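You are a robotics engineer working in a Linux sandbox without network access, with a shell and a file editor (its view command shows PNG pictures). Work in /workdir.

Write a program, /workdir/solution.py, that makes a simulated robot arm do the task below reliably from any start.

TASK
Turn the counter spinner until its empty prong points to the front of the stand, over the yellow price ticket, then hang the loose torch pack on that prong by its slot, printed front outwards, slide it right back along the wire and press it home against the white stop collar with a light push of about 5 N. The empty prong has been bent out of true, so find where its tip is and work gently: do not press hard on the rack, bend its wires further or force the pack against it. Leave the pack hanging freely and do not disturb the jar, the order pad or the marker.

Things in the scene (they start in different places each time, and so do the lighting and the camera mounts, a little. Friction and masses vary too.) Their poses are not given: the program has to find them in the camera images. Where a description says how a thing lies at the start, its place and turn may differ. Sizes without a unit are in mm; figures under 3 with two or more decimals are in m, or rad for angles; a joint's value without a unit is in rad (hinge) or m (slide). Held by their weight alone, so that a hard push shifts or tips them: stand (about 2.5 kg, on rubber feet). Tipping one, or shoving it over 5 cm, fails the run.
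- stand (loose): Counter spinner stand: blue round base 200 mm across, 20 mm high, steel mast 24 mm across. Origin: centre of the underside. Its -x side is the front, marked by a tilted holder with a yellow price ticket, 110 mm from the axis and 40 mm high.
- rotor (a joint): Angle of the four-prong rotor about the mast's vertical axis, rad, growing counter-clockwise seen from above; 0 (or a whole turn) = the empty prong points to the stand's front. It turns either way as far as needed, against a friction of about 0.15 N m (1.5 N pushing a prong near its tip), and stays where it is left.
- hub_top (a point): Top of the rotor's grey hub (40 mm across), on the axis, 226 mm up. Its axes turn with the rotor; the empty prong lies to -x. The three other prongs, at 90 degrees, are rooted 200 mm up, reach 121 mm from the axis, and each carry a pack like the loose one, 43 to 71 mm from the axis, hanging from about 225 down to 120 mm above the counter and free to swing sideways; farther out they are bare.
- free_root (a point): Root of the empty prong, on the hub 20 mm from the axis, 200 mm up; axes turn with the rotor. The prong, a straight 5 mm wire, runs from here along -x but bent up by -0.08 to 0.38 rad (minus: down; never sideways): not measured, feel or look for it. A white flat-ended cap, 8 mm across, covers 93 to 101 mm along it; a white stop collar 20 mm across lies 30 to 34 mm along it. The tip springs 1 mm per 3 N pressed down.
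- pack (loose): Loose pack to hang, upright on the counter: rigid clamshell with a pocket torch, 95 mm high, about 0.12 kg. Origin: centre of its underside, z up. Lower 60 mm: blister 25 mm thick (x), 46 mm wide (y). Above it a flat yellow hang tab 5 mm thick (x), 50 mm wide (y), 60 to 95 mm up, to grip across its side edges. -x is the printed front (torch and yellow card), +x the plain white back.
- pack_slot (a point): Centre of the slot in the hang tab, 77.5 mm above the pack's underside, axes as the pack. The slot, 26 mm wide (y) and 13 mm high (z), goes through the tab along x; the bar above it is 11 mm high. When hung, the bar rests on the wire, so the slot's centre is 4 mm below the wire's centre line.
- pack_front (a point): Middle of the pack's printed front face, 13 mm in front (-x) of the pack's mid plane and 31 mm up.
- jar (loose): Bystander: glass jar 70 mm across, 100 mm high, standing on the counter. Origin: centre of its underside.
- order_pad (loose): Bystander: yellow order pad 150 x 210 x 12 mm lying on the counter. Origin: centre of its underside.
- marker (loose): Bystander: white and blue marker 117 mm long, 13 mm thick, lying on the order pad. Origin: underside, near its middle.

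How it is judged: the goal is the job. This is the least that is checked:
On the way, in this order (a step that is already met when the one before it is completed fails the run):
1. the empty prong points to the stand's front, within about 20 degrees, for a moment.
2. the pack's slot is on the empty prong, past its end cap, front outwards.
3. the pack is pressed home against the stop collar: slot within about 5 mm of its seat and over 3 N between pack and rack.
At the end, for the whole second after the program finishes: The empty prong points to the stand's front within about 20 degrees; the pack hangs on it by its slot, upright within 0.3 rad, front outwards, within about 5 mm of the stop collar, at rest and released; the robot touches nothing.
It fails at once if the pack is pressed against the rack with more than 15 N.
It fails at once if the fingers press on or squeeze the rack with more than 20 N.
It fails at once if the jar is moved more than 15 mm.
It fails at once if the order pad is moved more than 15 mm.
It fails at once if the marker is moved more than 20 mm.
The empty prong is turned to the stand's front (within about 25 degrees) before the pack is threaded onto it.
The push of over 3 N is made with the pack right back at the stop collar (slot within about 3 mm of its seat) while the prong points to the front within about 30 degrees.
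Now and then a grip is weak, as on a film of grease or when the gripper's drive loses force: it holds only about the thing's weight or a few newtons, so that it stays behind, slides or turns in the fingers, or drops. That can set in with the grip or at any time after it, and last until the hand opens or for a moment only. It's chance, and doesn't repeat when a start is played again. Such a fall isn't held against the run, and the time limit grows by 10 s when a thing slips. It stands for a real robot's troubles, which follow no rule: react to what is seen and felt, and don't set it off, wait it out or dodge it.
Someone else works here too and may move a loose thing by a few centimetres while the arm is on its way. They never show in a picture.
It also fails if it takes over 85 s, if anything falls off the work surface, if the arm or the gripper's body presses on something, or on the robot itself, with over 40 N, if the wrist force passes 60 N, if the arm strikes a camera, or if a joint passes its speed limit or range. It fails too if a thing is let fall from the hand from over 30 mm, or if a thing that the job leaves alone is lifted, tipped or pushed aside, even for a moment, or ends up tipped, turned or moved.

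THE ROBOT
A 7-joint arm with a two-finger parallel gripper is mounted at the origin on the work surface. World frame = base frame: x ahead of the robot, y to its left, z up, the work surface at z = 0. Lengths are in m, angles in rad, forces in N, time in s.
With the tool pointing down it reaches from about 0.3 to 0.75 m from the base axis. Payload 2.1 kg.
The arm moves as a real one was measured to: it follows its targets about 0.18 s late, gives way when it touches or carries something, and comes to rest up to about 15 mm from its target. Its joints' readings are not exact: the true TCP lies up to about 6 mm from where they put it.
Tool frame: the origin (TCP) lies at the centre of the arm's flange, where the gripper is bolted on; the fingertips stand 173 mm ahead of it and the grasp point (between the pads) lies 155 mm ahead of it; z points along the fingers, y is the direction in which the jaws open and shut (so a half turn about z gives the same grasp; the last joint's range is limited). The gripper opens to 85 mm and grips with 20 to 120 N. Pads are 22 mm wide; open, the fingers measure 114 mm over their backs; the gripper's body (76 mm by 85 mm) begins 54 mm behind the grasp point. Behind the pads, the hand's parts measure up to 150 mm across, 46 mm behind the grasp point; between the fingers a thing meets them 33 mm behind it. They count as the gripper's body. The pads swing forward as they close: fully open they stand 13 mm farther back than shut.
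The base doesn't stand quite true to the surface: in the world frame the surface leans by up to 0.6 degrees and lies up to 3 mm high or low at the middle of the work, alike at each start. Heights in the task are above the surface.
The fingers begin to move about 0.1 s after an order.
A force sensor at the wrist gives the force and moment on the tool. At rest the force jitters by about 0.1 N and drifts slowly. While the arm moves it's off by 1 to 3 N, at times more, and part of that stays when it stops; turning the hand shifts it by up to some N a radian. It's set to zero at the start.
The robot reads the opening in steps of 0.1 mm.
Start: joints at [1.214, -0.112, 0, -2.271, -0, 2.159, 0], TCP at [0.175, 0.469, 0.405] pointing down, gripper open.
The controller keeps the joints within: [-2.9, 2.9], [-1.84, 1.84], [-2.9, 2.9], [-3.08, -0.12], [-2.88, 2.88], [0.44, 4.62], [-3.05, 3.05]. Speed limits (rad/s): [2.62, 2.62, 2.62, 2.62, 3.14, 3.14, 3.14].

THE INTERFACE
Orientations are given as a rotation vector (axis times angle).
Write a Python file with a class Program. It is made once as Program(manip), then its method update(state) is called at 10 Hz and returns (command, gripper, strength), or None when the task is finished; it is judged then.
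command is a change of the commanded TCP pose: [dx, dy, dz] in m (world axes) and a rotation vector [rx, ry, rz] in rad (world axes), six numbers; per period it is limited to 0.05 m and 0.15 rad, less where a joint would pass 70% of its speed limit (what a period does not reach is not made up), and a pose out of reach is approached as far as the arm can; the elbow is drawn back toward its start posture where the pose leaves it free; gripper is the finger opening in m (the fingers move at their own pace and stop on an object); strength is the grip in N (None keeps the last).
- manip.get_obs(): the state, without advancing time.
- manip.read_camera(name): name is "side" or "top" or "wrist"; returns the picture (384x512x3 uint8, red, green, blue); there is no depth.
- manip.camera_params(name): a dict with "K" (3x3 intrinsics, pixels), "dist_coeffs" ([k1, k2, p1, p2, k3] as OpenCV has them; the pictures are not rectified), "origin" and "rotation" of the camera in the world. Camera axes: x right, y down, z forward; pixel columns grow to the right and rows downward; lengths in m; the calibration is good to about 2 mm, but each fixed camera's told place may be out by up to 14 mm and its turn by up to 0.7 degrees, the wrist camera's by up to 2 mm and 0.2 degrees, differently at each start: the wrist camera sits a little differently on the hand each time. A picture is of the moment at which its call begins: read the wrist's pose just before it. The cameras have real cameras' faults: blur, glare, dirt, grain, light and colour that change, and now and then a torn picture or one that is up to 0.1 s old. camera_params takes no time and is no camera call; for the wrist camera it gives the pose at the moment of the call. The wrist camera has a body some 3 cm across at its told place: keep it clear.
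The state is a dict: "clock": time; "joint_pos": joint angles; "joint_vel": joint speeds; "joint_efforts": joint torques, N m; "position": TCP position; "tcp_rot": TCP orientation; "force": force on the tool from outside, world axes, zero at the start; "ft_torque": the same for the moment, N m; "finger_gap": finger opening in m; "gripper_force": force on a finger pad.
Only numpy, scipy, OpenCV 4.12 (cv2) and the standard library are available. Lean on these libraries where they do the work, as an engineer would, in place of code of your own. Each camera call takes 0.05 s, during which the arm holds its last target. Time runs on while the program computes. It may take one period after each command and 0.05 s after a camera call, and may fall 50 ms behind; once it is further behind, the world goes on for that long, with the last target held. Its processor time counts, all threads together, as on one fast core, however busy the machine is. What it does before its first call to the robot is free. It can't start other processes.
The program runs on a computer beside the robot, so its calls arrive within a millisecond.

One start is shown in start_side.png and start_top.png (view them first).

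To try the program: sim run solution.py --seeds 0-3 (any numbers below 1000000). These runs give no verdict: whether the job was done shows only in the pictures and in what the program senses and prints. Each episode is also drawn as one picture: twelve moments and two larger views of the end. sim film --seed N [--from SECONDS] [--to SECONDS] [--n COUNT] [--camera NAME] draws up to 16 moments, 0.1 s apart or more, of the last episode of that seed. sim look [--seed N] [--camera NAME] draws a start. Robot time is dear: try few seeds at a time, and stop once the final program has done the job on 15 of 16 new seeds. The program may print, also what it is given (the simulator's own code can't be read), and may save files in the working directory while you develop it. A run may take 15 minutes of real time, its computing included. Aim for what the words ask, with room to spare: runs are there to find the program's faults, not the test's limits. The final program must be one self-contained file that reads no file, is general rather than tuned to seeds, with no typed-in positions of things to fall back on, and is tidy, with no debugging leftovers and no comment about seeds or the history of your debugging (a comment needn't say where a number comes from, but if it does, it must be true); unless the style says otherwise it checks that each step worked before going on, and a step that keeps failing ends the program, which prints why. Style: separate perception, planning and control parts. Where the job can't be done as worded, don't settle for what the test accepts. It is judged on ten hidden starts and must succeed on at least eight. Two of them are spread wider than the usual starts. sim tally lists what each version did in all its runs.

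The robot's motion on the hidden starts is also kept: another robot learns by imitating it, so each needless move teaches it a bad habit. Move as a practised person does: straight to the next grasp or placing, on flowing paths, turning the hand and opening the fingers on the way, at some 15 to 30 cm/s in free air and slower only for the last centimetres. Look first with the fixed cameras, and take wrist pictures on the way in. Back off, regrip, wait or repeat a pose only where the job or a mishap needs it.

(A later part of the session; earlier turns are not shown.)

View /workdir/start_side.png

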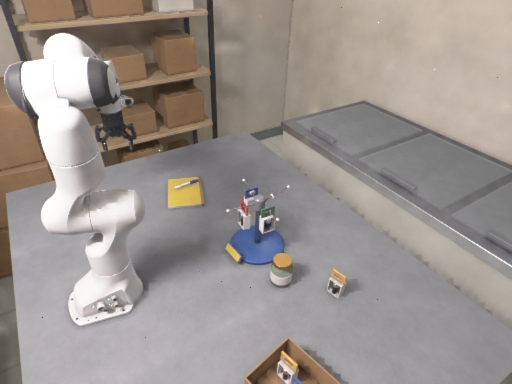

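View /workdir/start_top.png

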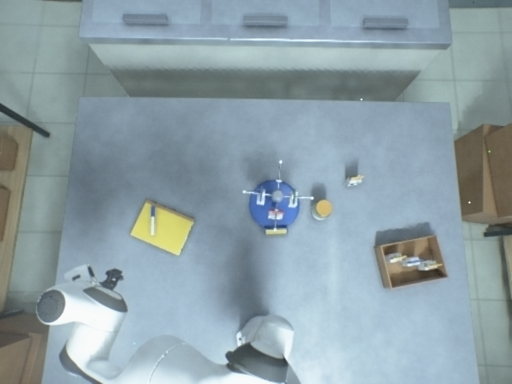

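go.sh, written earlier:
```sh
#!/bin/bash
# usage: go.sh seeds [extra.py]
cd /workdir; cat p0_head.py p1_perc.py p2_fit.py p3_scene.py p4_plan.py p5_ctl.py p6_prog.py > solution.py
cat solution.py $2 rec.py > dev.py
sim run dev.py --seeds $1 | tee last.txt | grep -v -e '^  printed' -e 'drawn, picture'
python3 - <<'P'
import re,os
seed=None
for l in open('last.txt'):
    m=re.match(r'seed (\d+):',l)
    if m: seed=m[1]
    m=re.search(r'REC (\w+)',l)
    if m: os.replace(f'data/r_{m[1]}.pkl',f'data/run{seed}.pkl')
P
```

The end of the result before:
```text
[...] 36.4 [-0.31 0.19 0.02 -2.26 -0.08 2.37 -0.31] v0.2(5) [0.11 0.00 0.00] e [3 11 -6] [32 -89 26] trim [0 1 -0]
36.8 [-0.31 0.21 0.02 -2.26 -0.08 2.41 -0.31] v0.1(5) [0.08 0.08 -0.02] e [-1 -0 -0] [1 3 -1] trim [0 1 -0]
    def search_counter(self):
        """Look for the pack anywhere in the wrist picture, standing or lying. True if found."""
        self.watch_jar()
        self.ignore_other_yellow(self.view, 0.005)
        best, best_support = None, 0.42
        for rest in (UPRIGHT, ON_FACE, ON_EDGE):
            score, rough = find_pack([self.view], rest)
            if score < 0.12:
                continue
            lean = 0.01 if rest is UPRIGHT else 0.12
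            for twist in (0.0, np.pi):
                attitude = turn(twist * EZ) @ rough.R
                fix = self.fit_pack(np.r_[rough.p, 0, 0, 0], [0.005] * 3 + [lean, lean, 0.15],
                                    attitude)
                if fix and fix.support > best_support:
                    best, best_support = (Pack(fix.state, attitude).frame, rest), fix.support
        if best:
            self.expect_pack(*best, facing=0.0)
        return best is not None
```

```bash
cd /workdir && export OMP_NUM_THREADS=1 OPENBLAS_NUM_THREADS=1; cat > srch.py <<'E'
exec(open('dbg.py').read())
log,pics=load(sys.argv[1]); names={id(UPRIGHT):'U',id(ON_FACE):'F',id(ON_EDGE):'E'}
sc=Scene(None); V=[viewof(p) for p in pics[:2]]; sc.jar=find_jar(V)
for a,b in zip(sys.argv[2::2],sys.argv[3::2]):
  for l in [l for l in log if l['pic'] and float(a)<l['st']['clock']<float(b) and pics[l['pic']]['name']=='wrist'][::2]:
    sc.view=viewof(pics[l['pic']]); sc.rack_track=Track(l['rack'],np.ones(12),0); sc.fronts=[l['front']]
    sc.watch_jar(); sc.ignore_other_yellow(sc.view,0.005); o=[]
    for rest in (UPRIGHT,ON_FACE,ON_EDGE):
        score,rough=find_pack([sc.view],rest)
        if rough is None: continue
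        lean=0.01 if rest is UPRIGHT else 0.05; r=[]
        for tw in (0,np.pi):
            att=turn(tw*EZ)@rough.R
            fix=sc.fit_pack(np.r_[rough.p,0,0,0],[0.005,0.005,0.003,lean,lean,0.15],att)
            r.append('%.2f/%d'%(fix.support,fix.count) if fix else '  -    ')
        o.append('%s %.2f %s %.1f %s'%(names[id(rest)],score,fmt(rough.p[:2],n=0),bearing(rough.R[:,1]),' '.join(r)))
    print('%.1f z%d'%(l['st']['clock'],l['pose'][2]*1000),' | '.join(o))
E
python3 srch.py 8 11.5 15.5 24.8 28 30.5 34; python3 srch.py 4 11 14; python3 - <<'E'
exec(open('dbg.py').read())
for s in (4,6,12,13):
    log,_=load(s);o=[]
    for a,b in zip(log,log[3:]):
        tw=twist_between(tool_frame(a['pose']),tool_frame(b['pose']))/(b['st']['clock']-a['st']['clock'])
        if np.linalg.norm(tw[:3])<.1 and np.linalg.norm(tw[3:])<.25 and np.linalg.norm(b['err'][3:])>.015: o.append('%.1f%s:%d'%(b['st']['clock'],b['phase'].replace('fetch_pack/','')[:3],1000*np.linalg.norm(b['err'][3:])))
    print(s,*o)
    print('   pick',[fmt(l['err'][:2],n=0) for l in log if 'pick/fol' in l['phase'] and l['pose'][2]<.135])
E
```

```text
12.0 z229 U 0.55 [489 -121] 2.1 0.45/174 0.45/174 | F 0.53 [531 -157] -1.0 0.18/191   -     | E 0.66 [514 -146] 1.0 0.73/145 0.45/170
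12.3 z268 U 0.55 [490 -121] 2.1 0.44/175 0.44/175 | F 0.53 [531 -157] -1.0 0.19/191   -     | E 0.66 [514 -146] 1.0 0.72/145 0.41/172
12.6 z289 U 0.54 [492 -124] -1.0 0.46/146 0.46/146 | F 0.51 [530 -155] -1.0 0.20/191 0.27/172 | E 0.65 [513 -145] 1.0 0.73/144 0.27/190
12.9 z302 U 0.53 [493 -125] -1.0 0.47/146 0.46/146 | F 0.50 [529 -154] -1.0 0.21/193   -     | E 0.64 [513 -144] 1.0 0.76/144 0.42/192
13.2 z305 U 0.50 [495 -116] -1.4 0.44/190 0.44/190 | F 0.46 [509 -167] 2.0   -       -     | E 0.61 [513 -145] 1.0 0.75/140 0.49/174
13.6 z305 U 0.49 [496 -116] 1.8 0.44/175 0.44/175 | F 0.45 [528 -151] -1.2 0.25/200   -     | E 0.59 [513 -149] 1.0 0.75/139 0.47/174
13.9 z304 U 0.49 [496 -116] -1.4 0.44/146 0.44/146 | F 0.45 [528 -151] -1.2 0.25/199   -     | E 0.60 [513 -149] 1.0 0.74/139 0.48/174
14.2 z298 U 0.49 [496 -117] -1.4 0.41/174 0.41/174 | F 0.46 [528 -151] -1.2   -       -     | E 0.59 [513 -145] 1.0 0.68/139 0.40/190
14.6 z290 U 0.43 [498 -117] -1.5 0.26/188 0.29/188 | F 0.41 [527 -149] -1.2   -       -     | E 0.55 [512 -148] 1.0 0.63/144 0.45/174
14.9 z283 U 0.43 [501 -120] -1.5 0.34/156 0.34/156 | F 0.38 [525 -147] -1.2   -       -     | E 0.55 [515 -155] -2.1 0.58/103 0.65/108
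15.2 z277 U 0.53 [444 255] -0.3 0.14/201 0.14/201 | F 0.55 [424 300] -1.7 0.10/161 0.21/143 | E 0.58 [510 -146] 1.0 0.77/154 0.50/169
25.0 z207 U 0.59 [493 -144] 2.1 0.60/189 0.60/189 | F 0.46 [506 -152] -1.0 0.37/191   -     | E 0.49 [510 -173] 0.8 0.57/130 0.31/114
25.3 z254 U 0.61 [496 -151] -1.0 0.53/190 0.53/190 | F 0.47 [509 -159] -1.0 0.43/190 0.39/193 | E 0.50 [496 -156] -1.6 0.48/116 0.71/121
25.6 z292 U 0.57 [493 -144] 2.1 0.59/189 0.59/189 | F 0.46 [504 -153] -1.0 0.33/165 0.36/195 | E 0.51 [495 -154] -1.6 0.60/120 0.62/138
25.9 z303 U 0.57 [493 -144] -1.0 0.64/189 0.64/189 | F 0.47 [507 -154] -1.0 0.34/166 0.36/165 | E 0.49 [495 -151] -1.6 0.68/174 0.61/138
26.2 z305 U 0.57 [493 -145] -1.0 0.69/189 0.69/189 | F 0.49 [506 -151] -1.0 0.36/167 0.43/191 | E 0.50 [494 -149] -1.6 0.64/146 0.52/102
26.7 z305 U 0.58 [494 -148] -1.0 0.71/189 0.71/189 | F 0.47 [503 -146] -1.0 0.36/195   -     | E 0.51 [495 -152] -1.6 0.63/128 0.65/82
27.0 z305 U 0.58 [494 -148] 2.0 0.71/189 0.71/189 | F 0.47 [504 -146] -1.0 0.39/193   -     | E 0.50 [495 -152] -1.6 0.58/130 0.63/138
27.3 z287 U 0.57 [497 -149] -1.2 0.65/189 0.65/189 | F 0.49 [506 -151] -1.0 0.36/167   -     | E 0.51 [494 -149] -1.6 0.60/130 0.67/94
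27.6 z233 U 0.59 [494 -144] -1.0 0.55/189 0.55/189 | F 0.48 [506 -152] -1.0 0.35/167 0.31/165 | E 0.52 [494 -150] -1.6 0.23/174 0.69/122
27.9 z173 U 0.64 [495 -145] -1.0 0.55/189 0.55/189 | F 0.50 [506 -156] -1.0 0.33/164 0.37/198 | E 0.51 [497 -160] -1.6 0.47/116 0.48/78
30.6 z172 U 0.68 [495 -146] 1.8 0.70/174 0.71/174 | F 0.48 [505 -211] -1.5 0.35/186 0.36/191 | E 0.51 [492 -199] 1.0 0.42/98 0.26/190
30.9 z248 U 0.60 [496 -148] 1.8 0.74/174 0.74/174 | F 0.45 [510 -177] -1.4 0.33/198 0.35/192 | E 0.48 [498 -175] 0.6 0.53/118 0.43/108
31.2 z291 U 0.56 [497 -150] -1.5 0.74/127 0.74/127 | F 0.47 [488 -162] 1.6 0.39/193 0.43/191 | E 0.51 [495 -174] 1.3 0.29/88 0.66/174
31.5 z302 U 0.56 [496 -147] -1.5 0.86/131 0.86/131 | F 0.46 [486 -155] 1.6 0.44/191 0.50/193 | E 0.48 [497 -153] -2.5 0.68/174 0.71/121
31.8 z305 U 0.58 [496 -148] -1.5 0.87/162 0.87/162 | F 0.50 [487 -149] 1.6 0.49/170 0.53/170 | E 0.49 [498 -149] -2.5 0.66/155 0.65/155
32.2 z289 U 0.57 [496 -148] 1.8 0.86/162 0.86/162 | F 0.49 [486 -148] 1.6 0.43/170 0.47/170 | E 0.51 [502 -148] -2.0 0.71/155 0.75/155
32.7 z236 U 0.62 [496 -147] 1.8 0.74/162 0.74/162 | F 0.53 [492 -149] 1.6   -     0.34/151 | E 0.54 [507 -144] -2.0 0.39/171 0.35/76
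33.0 z209 U 0.67 [500 -148] -1.4 0.74/160 0.74/160 | F 0.60 [500 -150] 1.6 0.37/142 0.43/178 | E 0.58 [514 -162] 0.6 0.33/179 0.32/176
33.3 z171 U 0.72 [496 -147] 1.8 0.83/160 0.83/160 | F 0.62 [506 -148] 1.6 0.39/155 0.42/175 | E 0.60 [511 -140] -2.5 0.33/185 0.30/177
33.6 z126 U 0.77 [499 -150] -1.4 0.82/153 0.82/153 | F 0.62 [512 -143] 1.6 0.38/140 0.39/177 | E 0.65 [517 -134] -2.1 0.31/186 0.30/182
33.9 z101 U 0.79 [499 -150] -1.4 0.75/168 0.75/168 | F 0.63 [526 -138] 1.8 0.30/165 0.31/158 | E 0.67 [525 -158] 0.6 0.23/167 0.28/167
11.4 z199 U 0.80 [492 -177] -2.2 0.86/166 0.86/166 | F 0.55 [514 -198] -2.9 0.23/171 0.21/173 | E 0.69 [515 -186] 3.1 0.34/178 0.37/160
11.7 z244 U 0.80 [492 -177] 0.9 0.84/166 0.84/166 | F 0.53 [514 -197] -2.9 0.24/197 0.24/174 | E 0.69 [515 -185] 3.1 0.31/185 0.31/198
12.0 z289 U 0.79 [493 -177] 0.9 0.87/153 0.87/153 | F 0.56 [504 -191] 0.7 0.38/154   -     | E 0.63 [513 -184] 3.1 0.31/154 0.35/182
12.3 z302 U 0.74 [493 -178] 0.9 0.78/153 0.78/153 | F 0.52 [501 -185] 0.7 0.42/142   -     | E 0.58 [503 -190] 3.1 0.38/156 0.34/197
12.6 z305 U 0.70 [493 -178] 0.9 0.71/160 0.71/160 | F 0.51 [494 -187] 0.9 0.39/167   -     | E 0.54 [500 -189] 3.1 0.42/171 0.37/171
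13.0 z281 U 0.66 [493 -179] -2.2 0.79/160 0.79/160 | F 0.48 [492 -183] 0.7 0.38/157   -     | E 0.52 [503 -189] -2.8 0.32/171 0.39/171
13.3 z212 U 0.69 [493 -179] 0.9 0.77/160 0.77/160 | F 0.50 [493 -183] 0.7 0.39/141   -     | E 0.54 [495 -201] -0.2 0.42/162 0.36/197
13.6 z153 U 0.77 [493 -177] 0.9 0.77/153 0.77/153 | F 0.53 [500 -184] 0.7 0.44/141   -     | E 0.57 [510 -182] 3.1 0.30/156 0.31/179
13.9 z116 U 0.84 [492 -176] 0.9 0.79/166 0.79/166 | F 0.55 [513 -189] 0.7 0.39/154 0.35/176 | E 0.71 [514 -186] 3.1 0.28/187 0.32/187
4 5.3tur:19 10.1rec:26 17.9car:15
   pick ['[1 -1]', '[1 2]', '[0 -0]', '[-0 -2]', '[-0 -1]', '[-0 -1]', '[-3 2]', '[-1 1]', '[-1 -1]', '[-0 -2]', '[-0 -1]', '[0 -0]', '[0 -0]']
6 4.5tur:24 5.2pic:38 11.3car:26 11.4car:17
   pick ['[-1 -2]', '[-0 2]', '[0 1]', '[-0 -1]', '[-0 -1]', '[-0 -1]', '[-0 -0]', '[0 -0]']
12 3.2tur:17 12.9car:28 13.1car:17
   pick ['[10 -7]', '[6 2]', '[3 1]', '[0 -2]', '[-1 -3]', '[-0 -3]', '[0 -1]']
13 4.0tur:16 4.1tur:15 14.0car:23 14.1car:15
   pick ['[4 -8]', '[2 -5]', '[-1 -4]', '[-2 -3]', '[-2 -2]', '[-1 -1]', '[-0 -1]']
```

```bash
cd /workdir && cat > e2.py <<'E'
from ed import *
sub('p5_ctl.py',"        self.error, self.touching, self.load = np.zeros(6), False, 0.0\n","        self.error, self.touching, self.astray, self.load = np.zeros(6), False, False, 0.0\n")
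sub('p5_ctl.py',"""limit(self.error[:3], 0.002), 0.015)

""","""limit(self.error[:3], 0.002), 0.015)
        self.make_up_for_lost_commands()

""")
sub('p5_ctl.py',"    def steer(self",'''    def make_up_for_lost_commands(self):
        """The controller cuts commands that would turn a joint too fast, and its target then
        differs from the one kept here. That shows as a lasting error in the hand's turn."""
        since, pose = self.history[-5:][0]
        rate = (self.pose - pose) / (self.clock - since)
        if self.touching or np.linalg.norm(rate[:3]) > 0.1 or np.linalg.norm(rate[3:]) > 0.2:
            self.astray = False
            return
        self.astray = np.linalg.norm(self.error[3:]) > (0.012 if self.astray else 0.04)
        if self.astray:
            shift = self.error[:3] - np.cross(self.error[3:], GRASP_DEPTH * self.tool.R[:, 2])
            self.target = Frame(turn(-0.2 * self.error[3:]) @ self.target.R,
                                self.target.p - 0.2 * shift)

    def steer(self''')
sub('p5_ctl.py',"turning = np.linalg.norm(steps[:, 3:], axis=1) / lengths","turning = np.linalg.norm(steps[:, 3:] * [1, 1.6, 1.6], axis=1) / lengths")
between('p3_scene.py','    def search_counter','    def watch_hung','''    def search_counter(self, least_support):
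        """Look for the pack anywhere in the wrist picture, standing or lying. True if found."""
        self.watch_jar()
        self.ignore_other_yellow(self.view, 0.005)
        found = []
        for rest in (UPRIGHT, ON_FACE, ON_EDGE):
            score, rough = find_pack([self.view], rest)
            if score < 0.12:
                continue
            lean = 0.01 if rest is UPRIGHT else 0.05
            for twist in (0.0,) if rest is UPRIGHT else (0.0, np.pi):
                attitude = turn(twist * EZ) @ rough.R
                fix = self.fit_pack(np.r_[rough.p, 0, 0, 0], [0.005] * 3 + [lean, lean, 0.15],
                                    attitude)
                if fix and fix.support > least_support:
                    place = np.array([*fix.state[:2], bearing(attitude[:, 1] * rest.R[1, 1]
                                                              + attitude[:, 0] * rest.R[1, 0])])
                    found.append((fix.support + 3 * score, Pack(fix.state, attitude).frame, rest))
        if found:
            self.expect_pack(*max(found, key=lambda f: f[0])[1:], facing=0.0)
        return bool(found)

''')
between('p3_scene.py',"                    place = np.array([*fix.state[:2], bearing(att","                    found.append((fix.s","")
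sub('p3_scene.py',"(0.004, 0.01) if rest is UPRIGHT else (0.008, 0.15)","(0.004, 0.01) if rest is UPRIGHT else (0.006, 0.05 if rest else 0.15)")
sub('p3_scene.py',"else [0.003] * 3 + [0.06] * 3","else [0.003] * 3 + [0.04] * 3")
P='p6_prog.py'
sub(P,'''        def pack_found():
            return scene.pack_track.sure and scene.pack_track.misses < 3

        yield from self.follow(plan, scene.watch_rack, scene.watch_loose_pack,
                               wait=(3, pack_found, "the wrist camera does not find the pack"))
''','''        yield from self.follow(plan, scene.watch_rack, scene.watch_loose_pack,
                               wait=(3, self.over_pack, "the hand does not get over the pack"))
''')
sub(P,'''    def rotor_error(self):''','''    def over_pack(self):
        """Whether the pack is in sight and the open jaws are on course to go round it."""
        track, arm = self.scene.pack_track, self.arm
        return (track.sure and track.misses < 3 and not arm.astray
                and abs(arm.error[:3] @ arm.tool.R[:, 1]) < 0.007)

    def rotor_error(self):''')
sub(P,"        yield from self.follow(route, scene.watch_loose_pack)\n","""        yield from self.follow(route, scene.watch_loose_pack,
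                               wait=(3, self.over_pack, "the hand does not get over the pack"))
""")
sub(P,"if waited > 1.5:","if waited > 2.0:")
between(P,"        self.observe(scene.watch_rack)\n        if scene.search_counter() and","        for attempt in range(4)",'''        if arm.pose[2] < SLOT_HEIGHT + 0.04:
            yield from self.move((backed_off(arm.pose, 0.06), BRISK), end_speed=0.05)
        self.observe(scene.watch_rack)
        off_rack = np.linalg.norm((arm.point - scene.rack.centre)[:2]) > 0.19
        if off_rack and scene.search_counter(0.55) and (scene.rest is UPRIGHT or arm.pose[2] > 0.17):
            return
''')
sub(P,"if scene.search_counter():","if scene.search_counter(0.45):")
sub(P,"        yield from self.move((away, BRISK), (downward(place, away[3], 0.2), FAST))\n","        yield from self.move((away, BRISK), (downward(place - 0.02 * heading(away[3]) * 0, away[3], 0.2), FAST))\n".replace(" - 0.02 * heading(away[3]) * 0",""))
E
python3 e2.py; ./go.sh 8 iB.py;  ./go.sh 15 iD.py
```

```text
seed 8: ran (39.37 s, 0.42 s of it while the program computed)
  peaks (forces smoothed over 0.04 s; joint_speed as a share of its limit): {'wrist_N': 4.72, 'joint_speed': 0.69}; upsets: ['stand was moved 16 mm at 35.9 s']
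    INJECT 10.4
    At 11.3 s: the pack has left the fingers.
    At 36.1 s: the collar is not felt.
    Stopped: the pack hangs behind the collar, which its slot cannot pass.
    REC 897a15 t=37.9
1 run
seed 15: ran (65.66 s, 1.06 s of it while the program computed)
  peaks (forces smoothed over 0.04 s; joint_speed as a share of its limit): {'wrist_N': 10.49, 'joint_speed': 0.63}
    INJECT 13.8
    At 14.6 s: the pack has left the fingers.
    Pressed home with 5.0 N, +0.4 mm from the seat.
    Done: the pack hangs at the collar.
    REC 72b09a t=64.1
1 run
```

```bash
cd /workdir && export OMP_NUM_THREADS=1 OPENBLAS_NUM_THREADS=1; python3 show.py 8 33.3 37 1 | sed 's/pk.*slot/slot/' | cut -c1-190; python3 show.py 15 14 60 4 | sed 's/tip.*pk/pk/' | cut -c1-170
```

```text
33.38 thread [430 170 210] 0.18 e [-1.1 -1.2 2.1] F [-0.3 0.4 -1.1] g49.1 tip [438.0 170.2 211.2] [0.168 0.089] (29, 0) slot[-106.6 1.0 -1.9] c24
33.52 thread [433 170 209] 0.18 e [-1.4 -1.5 1.7] F [-0.1 0.6 -1.2] g49.1 tip [437.9 170.1 211.1] [0.168 0.089] (30, 0) slot[-106.4 1.2 -1.4] c25
33.67 thread [436 171 209] 0.18 e [-0.4 -1.1 1.3] F [-0.7 0.5 -1.2] g49.1 tip [437.8 170.1 211.0] [0.168 0.089] (31, 0) slot[-106.3 1.1 -1.1] c25
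33.83 thread [440 171 208] 0.18 e [0.3 0.3 -0.1] F [0.1 0.5 -1.3] g49.1 tip [438.0 170.2 210.9] [0.168 0.089] (32, 0) slot[-104.3 -0.2 0.3] c24
33.98 thread [444 172 208] 0.18 e [0.1 0.9 -0.9] F [0.2 0.1 -0.1] g49.1 tip [438.5 170.2 210.5] [0.169 0.088] (33, 0) slot[-101.5 -0.9 1.3] c23
34.12 thread [447 173 207] 0.18 e [0.3 0.6 -0.9] F [0.2 0.1 -1.1] g49.1 tip [438.8 170.3 210.3] [0.170 0.088] (34, 0) slot[-98.3 -0.6 1.2] c23
34.27 thread [451 173 207] 0.18 e [0.7 0.1 -0.5] F [-0.2 0.8 -1.3] g49.1 tip [439.1 170.3 210.2] [0.170 0.088] (35, 0) slot[-95.1 0.1 0.7] c24
34.42 thread [454 174 206] 0.18 e [0.7 -0.1 -0.2] F [0.1 0.5 -0.9] g49.1 tip [439.3 170.4 210.1] [0.171 0.088] (36, 0) slot[-91.6 0.2 0.4] c23
34.58 thread [457 174 206] 0.18 e [0.4 0.2 -0.1] F [-0.5 0.7 -0.8] g49.1 tip [439.4 170.4 210.0] [0.171 0.088] (37, 0) slot[-87.9 -0.2 0.2] c24
34.73 press_h [465 176 203] 0.18 e [0.1 0.3 -0.0] F [-0.3 0.7 -0.9] g49.1 tip [439.5 170.5 210.0] [0.171 0.088] (38, 0) slot[-84.3 -0.4 0.1] c25
34.88 press_h [471 177 202] 0.18 e [1.3 0.4 -0.9] F [-0.8 0.7 -0.9] g49.1 tip [438.6 170.5 211.5] [0.172 0.080] (39, 0) slot[-79.6 -0.3 -1.7] c25
35.02 press_h [478 178 201] 0.18 e [2.2 0.7 -1.6] F [0.2 0.3 -1.3] g49.1 tip [438.6 170.6 211.5] [0.171 0.080] (40, 0) slot[-73.3 -0.5 -2.9] c23
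35.17 press_h [486 180 200] 0.18 e [2.2 0.7 -0.9] F [-1.4 0.5 -0.3] g49.1 tip [438.5 170.7 211.6] [0.171 0.080] (41, 0) slot[-66.1 -0.5 -4.3] c24
35.33 press_h [492 181 200] 0.18 e [2.0 0.8 -1.3] F [-1.3 0.4 -0.3] g49.1 tip [438.5 170.8 211.6] [0.171 0.080] (42, 0) slot[-58.6 -0.6 -4.1] c25
35.48 press_h [496 182 199] 0.18 e [1.6 0.8 -1.0] F [-0.4 0.7 -0.7] g49.1 tip [438.5 170.9 211.4] [0.171 0.080] (43, 0) slot[-51.2 -0.7 -4.1] c25
35.62 press_h [499 182 199] 0.18 e [1.0 0.5 -1.0] F [-0.5 0.2 -0.8] g49.1 tip [438.4 171.0 211.2] [0.171 0.079] (44, 0) slot[-44.9 -0.4 -4.1] c25
35.77 press_h [502 183 198] 0.18 e [0.1 -0.1 -1.1] F [0.1 0.6 0.2] g49.1 tip [438.3 171.1 211.2] [0.170 0.080] (45, 0) slot[-40.0 -0.0 -4.0] c24
35.92 press_h [504 183 198] 0.18 e [-0.9 -0.7 -0.7] F [0.3 0.7 -1.2] g49.1 tip [438.3 171.1 211.2] [0.170 0.080] (45, 1) slot[-36.3 0.5 -4.5] c33
36.08 give_wa [504 184 198] 0.18 e [0.0 0.0 0.0] F [-0.4 0.2 0.6] g49.1 tip [422.4 169.0 213.2] [0.166 0.100] (2, 0) slot[-17.3 0.4 -4.8] c33
36.17 recover/let_go_ [504 184 198] 0.18 e [-2.0 -0.3 0.0] F [0.2 0.4 -0.6] g49.1 tip [422.4 169.0 213.2] [0.166 0.100] (2, 0) slot[-15.3 0.5 -4.6] c2
36.27 recover/let_go_ [504 184 198] 0.18 e [-2.1 -0.4 0.1] F [0.1 0.5 0.2] g49.1 tip [422.4 169.0 213.2] [0.166 0.100] (2, 0) slot[-15.1 0.5 -4.7] c2
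36.38 recover/let_go_ [504 184 198] 0.18 e [-2.0 -0.7 0.1] F [0.3 0.7 0.1] g50.5 tip [422.4 169.0 213.2] [0.166 0.100] (2, 0) slot[-15.2 0.8 -4.7] c2
36.48 recover/let_go_ [504 184 198] 0.18 e [-1.9 -1.0 0.1] F [0.2 0.6 -0.2] g51.1 tip [422.4 169.0 213.2] [0.166 0.100] (2, 0) slot[-15.3 1.2 -4.7] c2
36.58 recover/let_go_ [504 184 198] 0.18 e [-1.8 -1.1 0.1] F [-0.3 0.8 -0.2] g51.7 tip [422.4 169.0 213.2] [0.166 0.100] (2, 0) slot[-15.3 1.2 -4.7] c2
36.67 recover/let_go_/open_ha [504 184 198] 0.18 e [-1.9 -1.0 0.1] F [-0.1 0.1 0.3] g52.4 tip [422.4 169.0 213.2] [0.166 0.100] (2, 0) slot[-15.2 1.1 -4.7] c2
36.77 recover/let_go_/open_ha [504 184 198] 0.18 e [-2.0 -0.7 0.1] F [-0.1 0.2 -0.1] g53.0 tip [422.4 169.0 213.2] [0.166 0.100] (2, 0) slot[-15.2 0.8 -4.8] c2
36.88 recover/let_go_/open_ha [504 184 198] 0.18 e [-1.9 -0.5 0.3] F [-0.2 0.5 0.2] g63.7 tip [422.4 169.0 213.2] [0.166 0.100] (2, 0) slot[-15.3 0.6 -4.9] c2
14.13 thread [397 135 196] -0.18 e [-1.9 -0.2 0.6] F [-0.1 0.2 -0.2] g50.7 pk [0.1 1.7 148.6] [-0.00 -0.00 -0.00] (26, 1) 14.9 slot[-106.6 0.6 -0.6] c37
14.68 recover/open_ha/pause [403 133 199] -0.19 e [-1.8 0.3 0.2] F [-0.5 1.0 1.1] g7.4 pk [0.1 1.7 148.6] [-0.00 -0.00 -0.00] (26, 4) 14.9 slot[-96.1 -0.4 2.2] c2
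15.08 recover/open_ha/pause [403 133 199] -0.19 e [-1.7 -0.5 0.2] F [0.4 -0.4 0.5] g48.2 pk [0.1 1.7 148.6] [-0.00 -0.00 -0.00] (26, 4) 14.9 slot[-96.5 0.4 2.1] c2
15.63 recover/find_pa/move/fo [402 134 218] -0.19 e [-1.1 -0.7 2.1] F [0.0 0.1 0.1] g70.0 pk [404.4 131.4 77.5] [0.00 0.00 0.00] (0, 0) 0.0  c16
16.23 recover/find_pa/move/fo [421 129 297] -0.19 e [-0.6 -0.4 9.5] F [0.2 1.3 -0.0] g70.0 pk [404.4 131.4 77.5] [0.00 0.00 0.00] (0, 0) 0.0  c19
16.97 stand_p/pause [434 126 305] -0.19 e [-1.3 -1.1 2.0] F [0.2 -0.6 0.6] g70.0 pk [289.7 94.0 14.6] [-0.00 -0.01 0.00] (1, 0) 1.0  c127
17.57 stand_p/follow [408 121 299] -0.14 e [-3.9 -1.6 0.5] F [0.7 -0.8 -0.0] g70.0 pk [289.6 93.9 13.9] [-0.01 -0.01 0.00] (5, 0) 5.0  c16
18.17 stand_p/follow [302 101 256] 0.06 e [-24.3 -5.8 -4.6] F [0.4 -1.1 0.5] g70.0 pk [289.8 93.6 14.9] [-0.00 -0.01 0.00] (9, 0) 9.0  c15
18.77 stand_p/follow [315 101 151] 0.06 e [1.0 0.3 -13.8] F [-0.4 -0.4 0.0] g70.0 pk [289.5 94.0 16.3] [-0.00 -0.03 0.00] (13, 0) 12.8  c15
19.37 stand_p/follow [332 102 82] 0.07 e [2.9 3.7 -5.3] F [-0.0 0.3 -0.2] g70.0 pk [288.3 95.3 15.2] [0.00 -0.04 0.01] (17, 0) 16.6  c15
19.97 stand_p/follow [334 100 46] 0.07 e [0.6 1.5 -3.3] F [0.2 0.1 1.2] g70.0 pk [287.6 95.6 14.5] [0.01 -0.04 0.01] (21, 0) 20.2  c16
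20.52 stand_p/arrive/pause [334 100 28] 0.07 e [1.4 -0.0 -1.2] F [0.3 0.2 0.7] g70.0 pk [287.2 95.8 14.3] [0.02 -0.04 0.01] (24, 0) 22.8  c1
20.92 stand_p/close_h/pause [334 100 28] 0.07 e [1.8 0.2 3.2] F [-0.2 -0.5 0.5] g57.0 pk [287.2 95.8 14.3] [0.02 -0.04 0.01] (24, 0) 22.8  c1
21.32 stand_p/follow [324 99 55] 0.07 e [-0.2 0.1 3.9] F [0.3 -0.4 -1.2] g45.2 pk [287.2 95.8 14.3] [0.02 -0.04 0.01] (24, 0) 22.8  c2
21.72 stand_p/follow [331 78 121] 0.07 e [-4.9 -0.0 17.2] F [-0.3 -1.4 -2.0] g45.4 pk [287.2 95.8 14.3] [0.02 -0.04 0.01] (24, 0) 22.8  c2
22.12 stand_p/follow [364 22 150] 0.06 e [1.0 -3.6 8.2] F [-0.1 -0.6 -0.4] g45.4 pk [287.2 95.8 14.3] [0.02 -0.04 0.01] (24, 0) 22.8  c2
22.52 stand_p/follow [414 -64 150] 0.04 e [7.0 -11.0 -0.8] F [2.2 -0.2 0.3] g45.4 pk [287.2 95.8 14.3] [0.02 -0.04 0.01] (24, 0) 22.8  c2
22.92 stand_p/follow [435 -99 130] 0.04 e [4.8 -2.9 0.3] F [1.3 -1.0 -0.2] g45.4 pk [287.2 95.8 14.3] [0.02 -0.04 0.01] (24, 0) 22.8  c2
23.32 stand_p/follow [437 -103 99] 0.03 e [2.2 -0.9 0.7] F [0.1 -0.1 -1.9] g45.4 pk [287.2 95.8 14.3] [0.02 -0.04 0.01] (24, 0) 22.8  c2
23.72 stand_p/follow [437 -103 67] 0.03 e [0.6 -2.1 1.0] F [0.1 -0.2 -0.1] g45.4 pk [287.2 95.8 14.3] [0.02 -0.04 0.01] (24, 0) 22.8  c3
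24.12 stand_p/follow [437 -103 41] 0.03 e [1.3 -0.9 0.7] F [0.5 0.2 -0.9] g45.4 pk [287.2 95.8 14.3] [0.02 -0.04 0.01] (24, 0) 22.8  c2
24.52 stand_p/pause [437 -103 37] 0.03 e [2.4 -0.6 4.2] F [0.5 -0.2 -1.8] g45.4 pk [287.2 95.8 14.3] [0.02 -0.04 0.01] (24, 0) 22.8  c2
24.92 stand_p [437 -103 33] 0.03 e [1.5 -0.9 2.7] F [0.5 -0.4 -1.3] g45.4 pk [287.2 95.8 14.3] [0.02 -0.04 0.01] (24, 0) 22.8  c2
25.32 stand_p [437 -103 27] 0.03 e [1.4 -0.9 1.7] F [-0.1 0.2 -1.3] g45.4 pk [287.2 95.8 14.3] [0.02 -0.04 0.01] (24, 0) 22.8  c2
25.72 stand_p/open_ha/pause [436 -102 27] 0.03 e [-0.8 0.1 0.1] F [-0.1 -0.3 0.1] g58.5 pk [287.2 95.8 14.3] [0.02 -0.04 0.01] (24, 0) 22.8  c1
26.12 stand_p/move/follow [436 -102 54] 0.03 e [-0.6 -0.0 1.7] F [0.0 -0.2 0.1] g70.0 pk [389.6 -104.0 12.5] [0.00 0.00 0.00] (0, 0) 0.0  c2
26.52 stand_p/move/follow [421 -103 129] 0.03 e [-3.9 -2.8 13.0] F [1.0 0.0 -0.0] g70.0 pk [389.6 -104.0 12.5] [0.00 0.00 0.00] (0, 0) 0.0  c2
26.92 stand_p/move/follow [395 -104 188] 0.03 e [-11.8 2.2 8.2] F [-0.3 0.4 1.2] g70.0 pk [389.6 -104.0 12.5] [0.00 0.00 0.00] (0, 0) 0.0  c2
27.32 stand_p/move/follow [390 -104 200] 0.03 e [-3.1 0.8 -0.3] F [-0.8 -0.3 1.3] g70.0 pk [389.6 -104.0 12.5] [0.00 0.00 0.00] (0, 0) 0.0  c2
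28.12 stand_p/follow [397 -104 200] 0.03 e [-0.7 -0.0 1.8] F [0.3 -0.1 0.6] g70.0 pk [392.9 -107.9 14.7] [-0.02 -0.02 -0.00] (4, 0) 3.8  c101
28.72 stand_p/follow [434 -104 181] 0.03 e [5.1 -2.3 -1.8] F [0.1 -0.0 1.8] g70.0 pk [392.9 -107.5 14.9] [-0.02 -0.02 -0.00] (8, 0) 7.6  c20
29.32 stand_p/follow [435 -103 93] 0.03 e [1.1 -0.3 -9.8] F [-1.3 0.4 -0.2] g70.0 pk [392.0 -106.4 15.5] [-0.02 -0.02 -0.00] (12, 0) 11.4  c18
29.92 stand_p/follow [437 -103 57] 0.03 e [1.6 -0.6 -2.5] F [-0.2 -0.0 0.5] g70.0 pk [391.4 -105.7 15.9] [-0.02 -0.00 -0.00] (16, 0) 15.1  c17
30.52 stand_p/follow [438 -104 29] 0.03 e [2.0 -0.5 -2.6] F [0.1 -0.2 0.2] g70.0 pk [391.3 -105.5 15.6] [-0.01 0.00 -0.00] (20, 0) 18.6  c18
30.92 stand_p/close_h/pause [438 -104 29] 0.03 e [1.4 -0.1 2.7] F [0.0 -0.3 0.6] g70.0 pk [391.3 -105.5 15.6] [-0.01 0.00 -0.00] (20, 0) 18.6  c1
31.32 stand_p/follow [438 -104 45] 0.03 e [0.2 0.0 0.6] F [0.1 0.0 -0.5] g45.0 pk [391.3 -105.5 15.6] [-0.01 0.00 -0.00] (20, 0) 18.6  c2
31.72 stand_p/follow [438 -104 90] 0.03 e [0.1 0.1 16.1] F [0.2 -0.9 -1.4] g45.0 pk [391.3 -105.5 15.6] [-0.01 0.00 -0.00] (20, 0) 18.6  c2
32.12 stand_p/follow [437 -103 64] 0.03 e [-0.8 0.2 -3.1] F [0.6 0.3 0.8] g45.0 pk [391.3 -105.5 15.6] [-0.01 0.00 -0.00] (20, 0) 18.6  c2
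32.52 stand_p/follow [437 -103 40] 0.03 e [3.2 -1.4 0.1] F [0.9 0.4 -0.8] g45.0 pk [391.3 -105.5 15.6] [-0.01 0.00 -0.00] (20, 0) 18.6  c2
32.92 stand_p/pause [437 -103 37] 0.03 e [2.1 -0.5 3.5] F [0.2 0.2 -0.8] g45.0 pk [391.3 -105.5 15.6] [-0.01 0.00 -0.00] (20, 0) 18.6  c2
33.32 stand_p [437 -103 33] 0.03 e [1.7 -0.6 2.4] F [-0.1 -0.3 -1.1] g45.0 pk [391.3 -105.5 15.6] [-0.01 0.00 -0.00] (20, 0) 18.6  c2
33.72 stand_p [437 -103 27] 0.03 e [1.5 -0.6 1.6] F [-2.1 0.2 5.0] g45.0 pk [391.3 -105.5 15.6] [-0.01 0.00 -0.00] (20, 0) 18.6  c2
34.12 stand_p/open_ha/pause [436 -103 29] 0.03 e [-1.3 0.3 0.0] F [-0.0 -0.6 0.7] g69.8 pk [391.3 -105.5 15.6] [-0.01 0.00 -0.00] (20, 0) 18.6  c1
34.52 stand_p/move/follow [436 -103 73] 0.03 e [-0.3 -0.0 5.3] F [-0.5 -0.8 -0.9] g70.0 pk [389.3 -104.1 12.5] [0.00 0.00 0.00] (0, 0) 0.0  c2
34.92 stand_p/move/follow [412 -103 152] 0.03 e [-6.1 0.6 10.8] F [1.2 1.3 -0.4] g70.0 pk [389.3 -104.1 12.5] [0.00 0.00 0.00] (0, 0) 0.0  c2
35.32 stand_p/move/follow [392 -104 193] 0.03 e [-10.1 1.5 4.4] F [-1.1 -1.3 0.9] g70.0 pk [389.3 -104.1 12.5] [0.00 0.00 0.00] (0, 0) 0.0  c2
35.95 stand_p/find_pa/move/fo [389 -104 208] 0.03 e [-1.3 -1.2 3.9] F [-0.1 -0.1 0.7] g70.0 pk [389.3 -104.1 12.5] [0.00 0.00 0.00] (0, 0) 0.0  c174
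36.55 stand_p/find_pa/move/fo [402 -104 293] 0.03 e [-3.0 -0.1 14.3] F [-0.1 -0.5 -0.6] g70.0 pk [389.3 -104.1 12.5] [0.00 0.00 0.00] (0, 0) 0.0  c15
37.37 stand_p/pause [419 -103 305] 0.03 e [-1.7 1.4 2.5] F [0.2 -0.3 0.5] g70.0 pk [392.9 -109.8 18.4] [-0.02 -0.00 -0.01] (1, 0) 1.0  c224
37.97 stand_p/follow [409 -106 292] 0.04 e [-3.5 0.4 -0.6] F [1.1 -0.4 1.1] g70.0 pk [392.8 -109.8 18.3] [-0.02 -0.02 -0.00] (5, 0) 4.9  c19
38.57 stand_p/follow [395 -107 238] 0.04 e [-8.4 2.4 -6.8] F [1.6 1.0 2.5] g70.0 pk [392.3 -108.2 17.2] [-0.02 -0.02 -0.01] (9, 0) 8.8  c20
39.17 stand_p/follow [399 -105 132] 0.04 e [-1.9 -7.3 -30.1] F [-1.1 0.5 1.1] g70.0 pk [391.9 -106.2 15.6] [-0.02 -0.01 -0.01] (13, 0) 12.4  c18
39.77 stand_p/follow [407 -105 77] 0.04 e [3.5 -11.5 -55.6] F [-0.4 0.8 1.3] g70.0 pk [390.5 -106.1 16.3] [-0.02 0.01 -0.01] (17, 0) 15.4  c18
40.37 stand_p/follow [408 -105 75] 0.04 e [-2.1 -0.8 -25.6] F [0.3 -1.0 0.7] g70.0 pk [390.0 -106.2 16.2] [-0.02 0.02 -0.01] (21, 0) 18.1  c18
40.97 stand_p/follow [419 -105 54] 0.04 e [0.5 -0.3 -14.6] F [0.4 0.0 0.3] g70.0 pk [389.8 -106.3 16.3] [-0.02 0.02 -0.01] (25, 0) 20.5  c17
41.57 stand_p/follow [436 -105 29] 0.04 e [0.6 -1.5 -18.6] F [0.0 -0.1 0.5] g70.0 pk [389.7 -106.2 16.0] [-0.02 0.03 -0.01] (29, 0) 22.8  c41
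42.02 stand_p/arrive/pause [437 -104 29] 0.04 e [-3.6 -4.4 -13.8] F [0.2 -0.3 0.3] g70.0 pk [389.5 -106.2 15.8] [-0.02 0.03 -0.01] (30, 0) 23.3  c2
42.42 stand_p/arrive/pause [437 -104 29] 0.04 e [-4.1 -4.7 -11.2] F [0.0 -0.2 0.5] g70.0 pk [389.5 -106.2 15.8] [-0.02 0.03 -0.01] (30, 0) 23.3  c2
42.82 stand_p/close_h/pause [437 -104 29] 0.04 e [-3.6 -4.2 -9.2] F [-0.2 0.2 0.3] g57.0 pk [389.5 -106.2 15.8] [-0.02 0.03 -0.01] (30, 0) 23.3  c2
43.22 stand_p/follow [437 -104 55] 0.04 e [-2.5 -2.7 -7.8] F [-0.3 -0.5 -1.4] g44.4 pk [389.5 -106.2 15.8] [-0.02 0.03 -0.01] (30, 0) 23.3  c2
43.62 stand_p/follow [430 -105 87] 0.04 e [-8.2 -7.2 1.4] F [-0.5 -0.6 -0.2] g44.4 pk [389.5 -106.2 15.8] [-0.02 0.03 -0.01] (30, 0) 23.3  c2
44.02 stand_p/follow [423 -105 90] 0.04 e [-13.7 -26.5 -5.6] F [-0.9 1.2 -2.1] g44.4 pk [389.5 -106.2 15.8] [-0.02 0.03 -0.01] (30, 0) 23.3  c2
44.42 stand_p/follow [415 -105 90] 0.04 e [-4.3 -4.8 -7.1] F [-0.7 -0.2 -1.7] g44.4 pk [389.5 -106.2 15.8] [-0.02 0.03 -0.01] (30, 0) 23.3  c2
44.82 stand_p/follow [408 -105 90] 0.04 e [-0.6 -2.3 -4.8] F [0.6 -0.2 -1.0] g44.4 pk [389.5 -106.2 15.8] [-0.02 0.03 -0.01] (30, 0) 23.3  c2
45.22 stand_p/follow [402 -105 76] 0.03 e [0.1 0.2 -4.5] F [-0.2 0.3 -0.8] g44.4 pk [389.5 -106.2 15.8] [-0.02 0.03 -0.01] (30, 0) 23.3  c2
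45.62 stand_p/follow [401 -105 48] 0.03 e [-3.4 -2.9 5.0] F [1.1 0.4 -2.5] g44.4 pk [389.5 -106.2 15.8] [-0.02 0.03 -0.01] (30, 0) 23.3  c2
46.02 stand_p/pause [401 -105 42] 0.03 e [1.7 0.3 2.5] F [1.0 0.7 -1.5] g44.4 pk [389.5 -106.2 15.8] [-0.02 0.03 -0.01] (30, 0) 23.3  c2
46.42 stand_p [401 -105 39] 0.03 e [-0.6 4.1 -1.0] F [0.1 -0.2 -1.0] g44.4 pk [389.5 -106.2 15.8] [-0.02 0.03 -0.01] (30, 0) 23.3  c2
46.82 stand_p [401 -105 33] 0.03 e [0.2 -0.0 2.2] F [-0.0 -0.4 -1.6] g44.4 pk [389.5 -106.2 15.8] [-0.02 0.03 -0.01] (30, 0) 23.3  c2
47.22 stand_p/open_ha/pause [400 -105 30] 0.02 e [-1.0 -0.8 -0.0] F [-0.7 -0.8 1.6] g44.4 pk [389.5 -106.2 15.8] [-0.02 0.03 -0.01] (30, 0) 23.3  c2
47.62 stand_p/move/follow [403 -105 32] 0.02 e [-1.4 0.7 -0.3] F [0.2 -0.5 0.2] g70.0 pk [380.6 -107.7 77.5] [0.00 0.00 0.00] (0, 0) 0.0  c3
48.02 stand_p/move/follow [445 -104 65] 0.02 e [3.2 -0.6 -2.1] F [-1.9 0.1 0.1] g70.0 pk [380.6 -107.7 77.5] [0.00 0.00 0.00] (0, 0) 0.0  c2
48.42 stand_p/move/follow [433 -105 112] 0.02 e [-8.6 0.8 -0.1] F [-0.1 -0.6 -0.9] g70.0 pk [380.6 -107.7 77.5] [0.00 0.00 0.00] (0, 0) 0.0  c2
48.82 stand_p/move/follow [406 -106 157] 0.02 e [-26.4 7.5 -7.1] F [-0.3 -1.4 0.5] g70.0 pk [380.6 -107.7 77.5] [0.00 0.00 0.00] (0, 0) 0.0  c2
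49.22 stand_p/move/follow [385 -107 193] 0.02 e [-20.3 7.7 -8.3] F [2.4 0.2 0.7] g70.0 pk [380.6 -107.7 77.5] [0.00 0.00 0.00] (0, 0) 0.0  c2
49.62 stand_p/move/follow [381 -108 200] 0.02 e [-5.9 3.3 -10.1] F [-0.9 -0.6 0.7] g70.0 pk [380.6 -107.7 77.5] [0.00 0.00 0.00] (0, 0) 0.0  c2
50.41 pick/follow [381 -107 125] 0.02 e [-3.5 -2.9 -20.4] F [-0.7 -1.1 0.7] g70.0 pk [381.1 -106.7 80.3] [-0.00 -0.00 -0.00] (4, 0) -1.0  c19
51.01 pick/follow [380 -106 83] 0.02 e [-2.8 -2.7 -10.9] F [0.4 -0.3 -0.3] g70.0 pk [380.4 -105.9 80.1] [-0.00 -0.00 -0.00] (8, 0) -2.4  c23
51.61 pick/arrive/pause [380 -106 80] 0.02 e [-1.7 -0.3 -4.6] F [-0.2 -0.1 0.5] g70.0 pk [380.2 -105.6 80.3] [-0.00 -0.00 -0.00] (12, 0) -4.0  c16
52.16 pick/hold/close_h/pause [380 -106 80] 0.02 e [-1.6 -0.5 -4.3] F [0.1 -0.0 0.3] g70.0 pk [380.2 -105.6 80.5] [-0.00 -0.00 0.00] (15, 0) -5.2  c2
52.61 carry/follow [380 -106 90] 0.02 e [-2.1 -0.7 -4.1] F [-0.6 0.3 1.7] g48.8 pk [-1.7 1.8 155.5] [0.01 -0.00 0.00] (1, 0) 3.4 slot[-77.5 -237.4 -119.6] c19
53.11 carry/follow [380 -106 174] 0.43 e [0.1 -1.3 12.4] F [-0.8 -1.1 -2.1] g48.8 pk [-1.5 1.9 155.8] [0.01 -0.00 0.00] (3, 0) 4.3 slot[-78.9 -237.3 -87.0] c3
53.61 carry/follow [372 -70 210] 0.94 e [-3.2 2.2 -2.0] F [-0.7 -0.9 -0.9] g48.8 pk [-1.5 1.9 155.7] [0.01 0.00 0.00] (5, 0) 5.1 slot[-77.6 -229.3 -1.2] c18
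54.06 carry/follow [358 -15 217] 1.43 e [-10.4 7.3 -5.7] F [-0.5 0.0 -0.9] g48.8 pk [-1.5 1.8 155.8] [0.01 0.00 0.00] (6, 0) 5.5 slot[-91.2 -183.2 15.5] c3
54.51 carry/follow [345 33 219] 1.95 e [-9.2 4.9 -6.7] F [-1.0 0.2 -2.0] g48.8 pk [-1.6 1.8 155.6] [0.01 0.00 0.00] (7, 0) 5.9 slot[-114.0 -134.4 21.9] c3
55.06 carry/follow [337 78 217] 2.46 e [-9.3 3.9 -6.3] F [-0.4 -0.8 -1.8] g48.8 pk [-1.6 1.9 155.6] [0.01 0.01 0.00] (10, 0) 7.2 slot[-136.9 -85.7 21.6] c25
55.66 carry/follow [354 135 207] 2.89 e [1.1 5.9 -6.6] F [-1.0 -0.5 -2.4] g48.8 pk [-1.4 1.9 155.6] [0.01 0.00 0.00] (14, 0) 8.9 slot[-150.3 -29.1 10.6] c25
56.26 carry/follow [377 138 207] 2.94 e [-2.6 -0.7 -5.7] F [0.7 0.5 -1.6] g48.8 pk [-1.4 1.9 155.7] [0.01 0.01 0.00] (18, 0) 10.5 slot[-130.6 0.9 5.4] c36
56.86 thread [391 136 206] 2.94 e [-1.9 -0.6 -2.2] F [-0.3 -0.4 -1.0] g48.8 pk [-1.4 1.9 155.8] [0.01 0.01 0.00] (22, 0) 11.4 slot[-111.7 0.6 2.4] c23
57.46 thread [391 136 206] 2.94 e [-1.7 -0.4 -2.4] F [-0.3 0.4 -1.2] g48.8 pk [-1.3 1.9 155.9] [0.01 0.01 0.00] (26, 0) 12.4 slot[-106.7 0.6 2.4] c25
58.06 thread [394 135 206] 2.94 e [-1.9 -0.3 -2.8] F [0.1 0.2 -1.0] g48.8 pk [-1.3 1.9 155.9] [0.01 0.01 0.00] (30, 0) 13.6 slot[-106.5 0.7 2.8] c24
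58.66 thread [407 133 206] 2.94 e [-0.6 0.6 0.0] F [-0.0 -0.0 -1.2] g48.8 pk [-1.3 1.9 155.9] [0.01 0.01 0.00] (34, 0) 15.0 slot[-96.5 -0.6 0.1] c24
59.26 press_h [424 130 204] 2.94 e [-0.4 0.8 0.1] F [0.1 -0.2 -1.4] g48.8 pk [-1.4 1.9 155.8] [0.01 0.01 0.00] (38, 0) 16.4 slot[-83.4 -0.7 -0.2] c26
59.86 press_h [453 124 202] 2.93 e [2.4 -0.1 -0.3] F [-0.4 0.3 -1.8] g48.8 pk [-1.5 1.9 155.7] [0.01 0.01 -0.00] (42, 0) 17.8 slot[-58.7 -0.5 -4.1] c28
```

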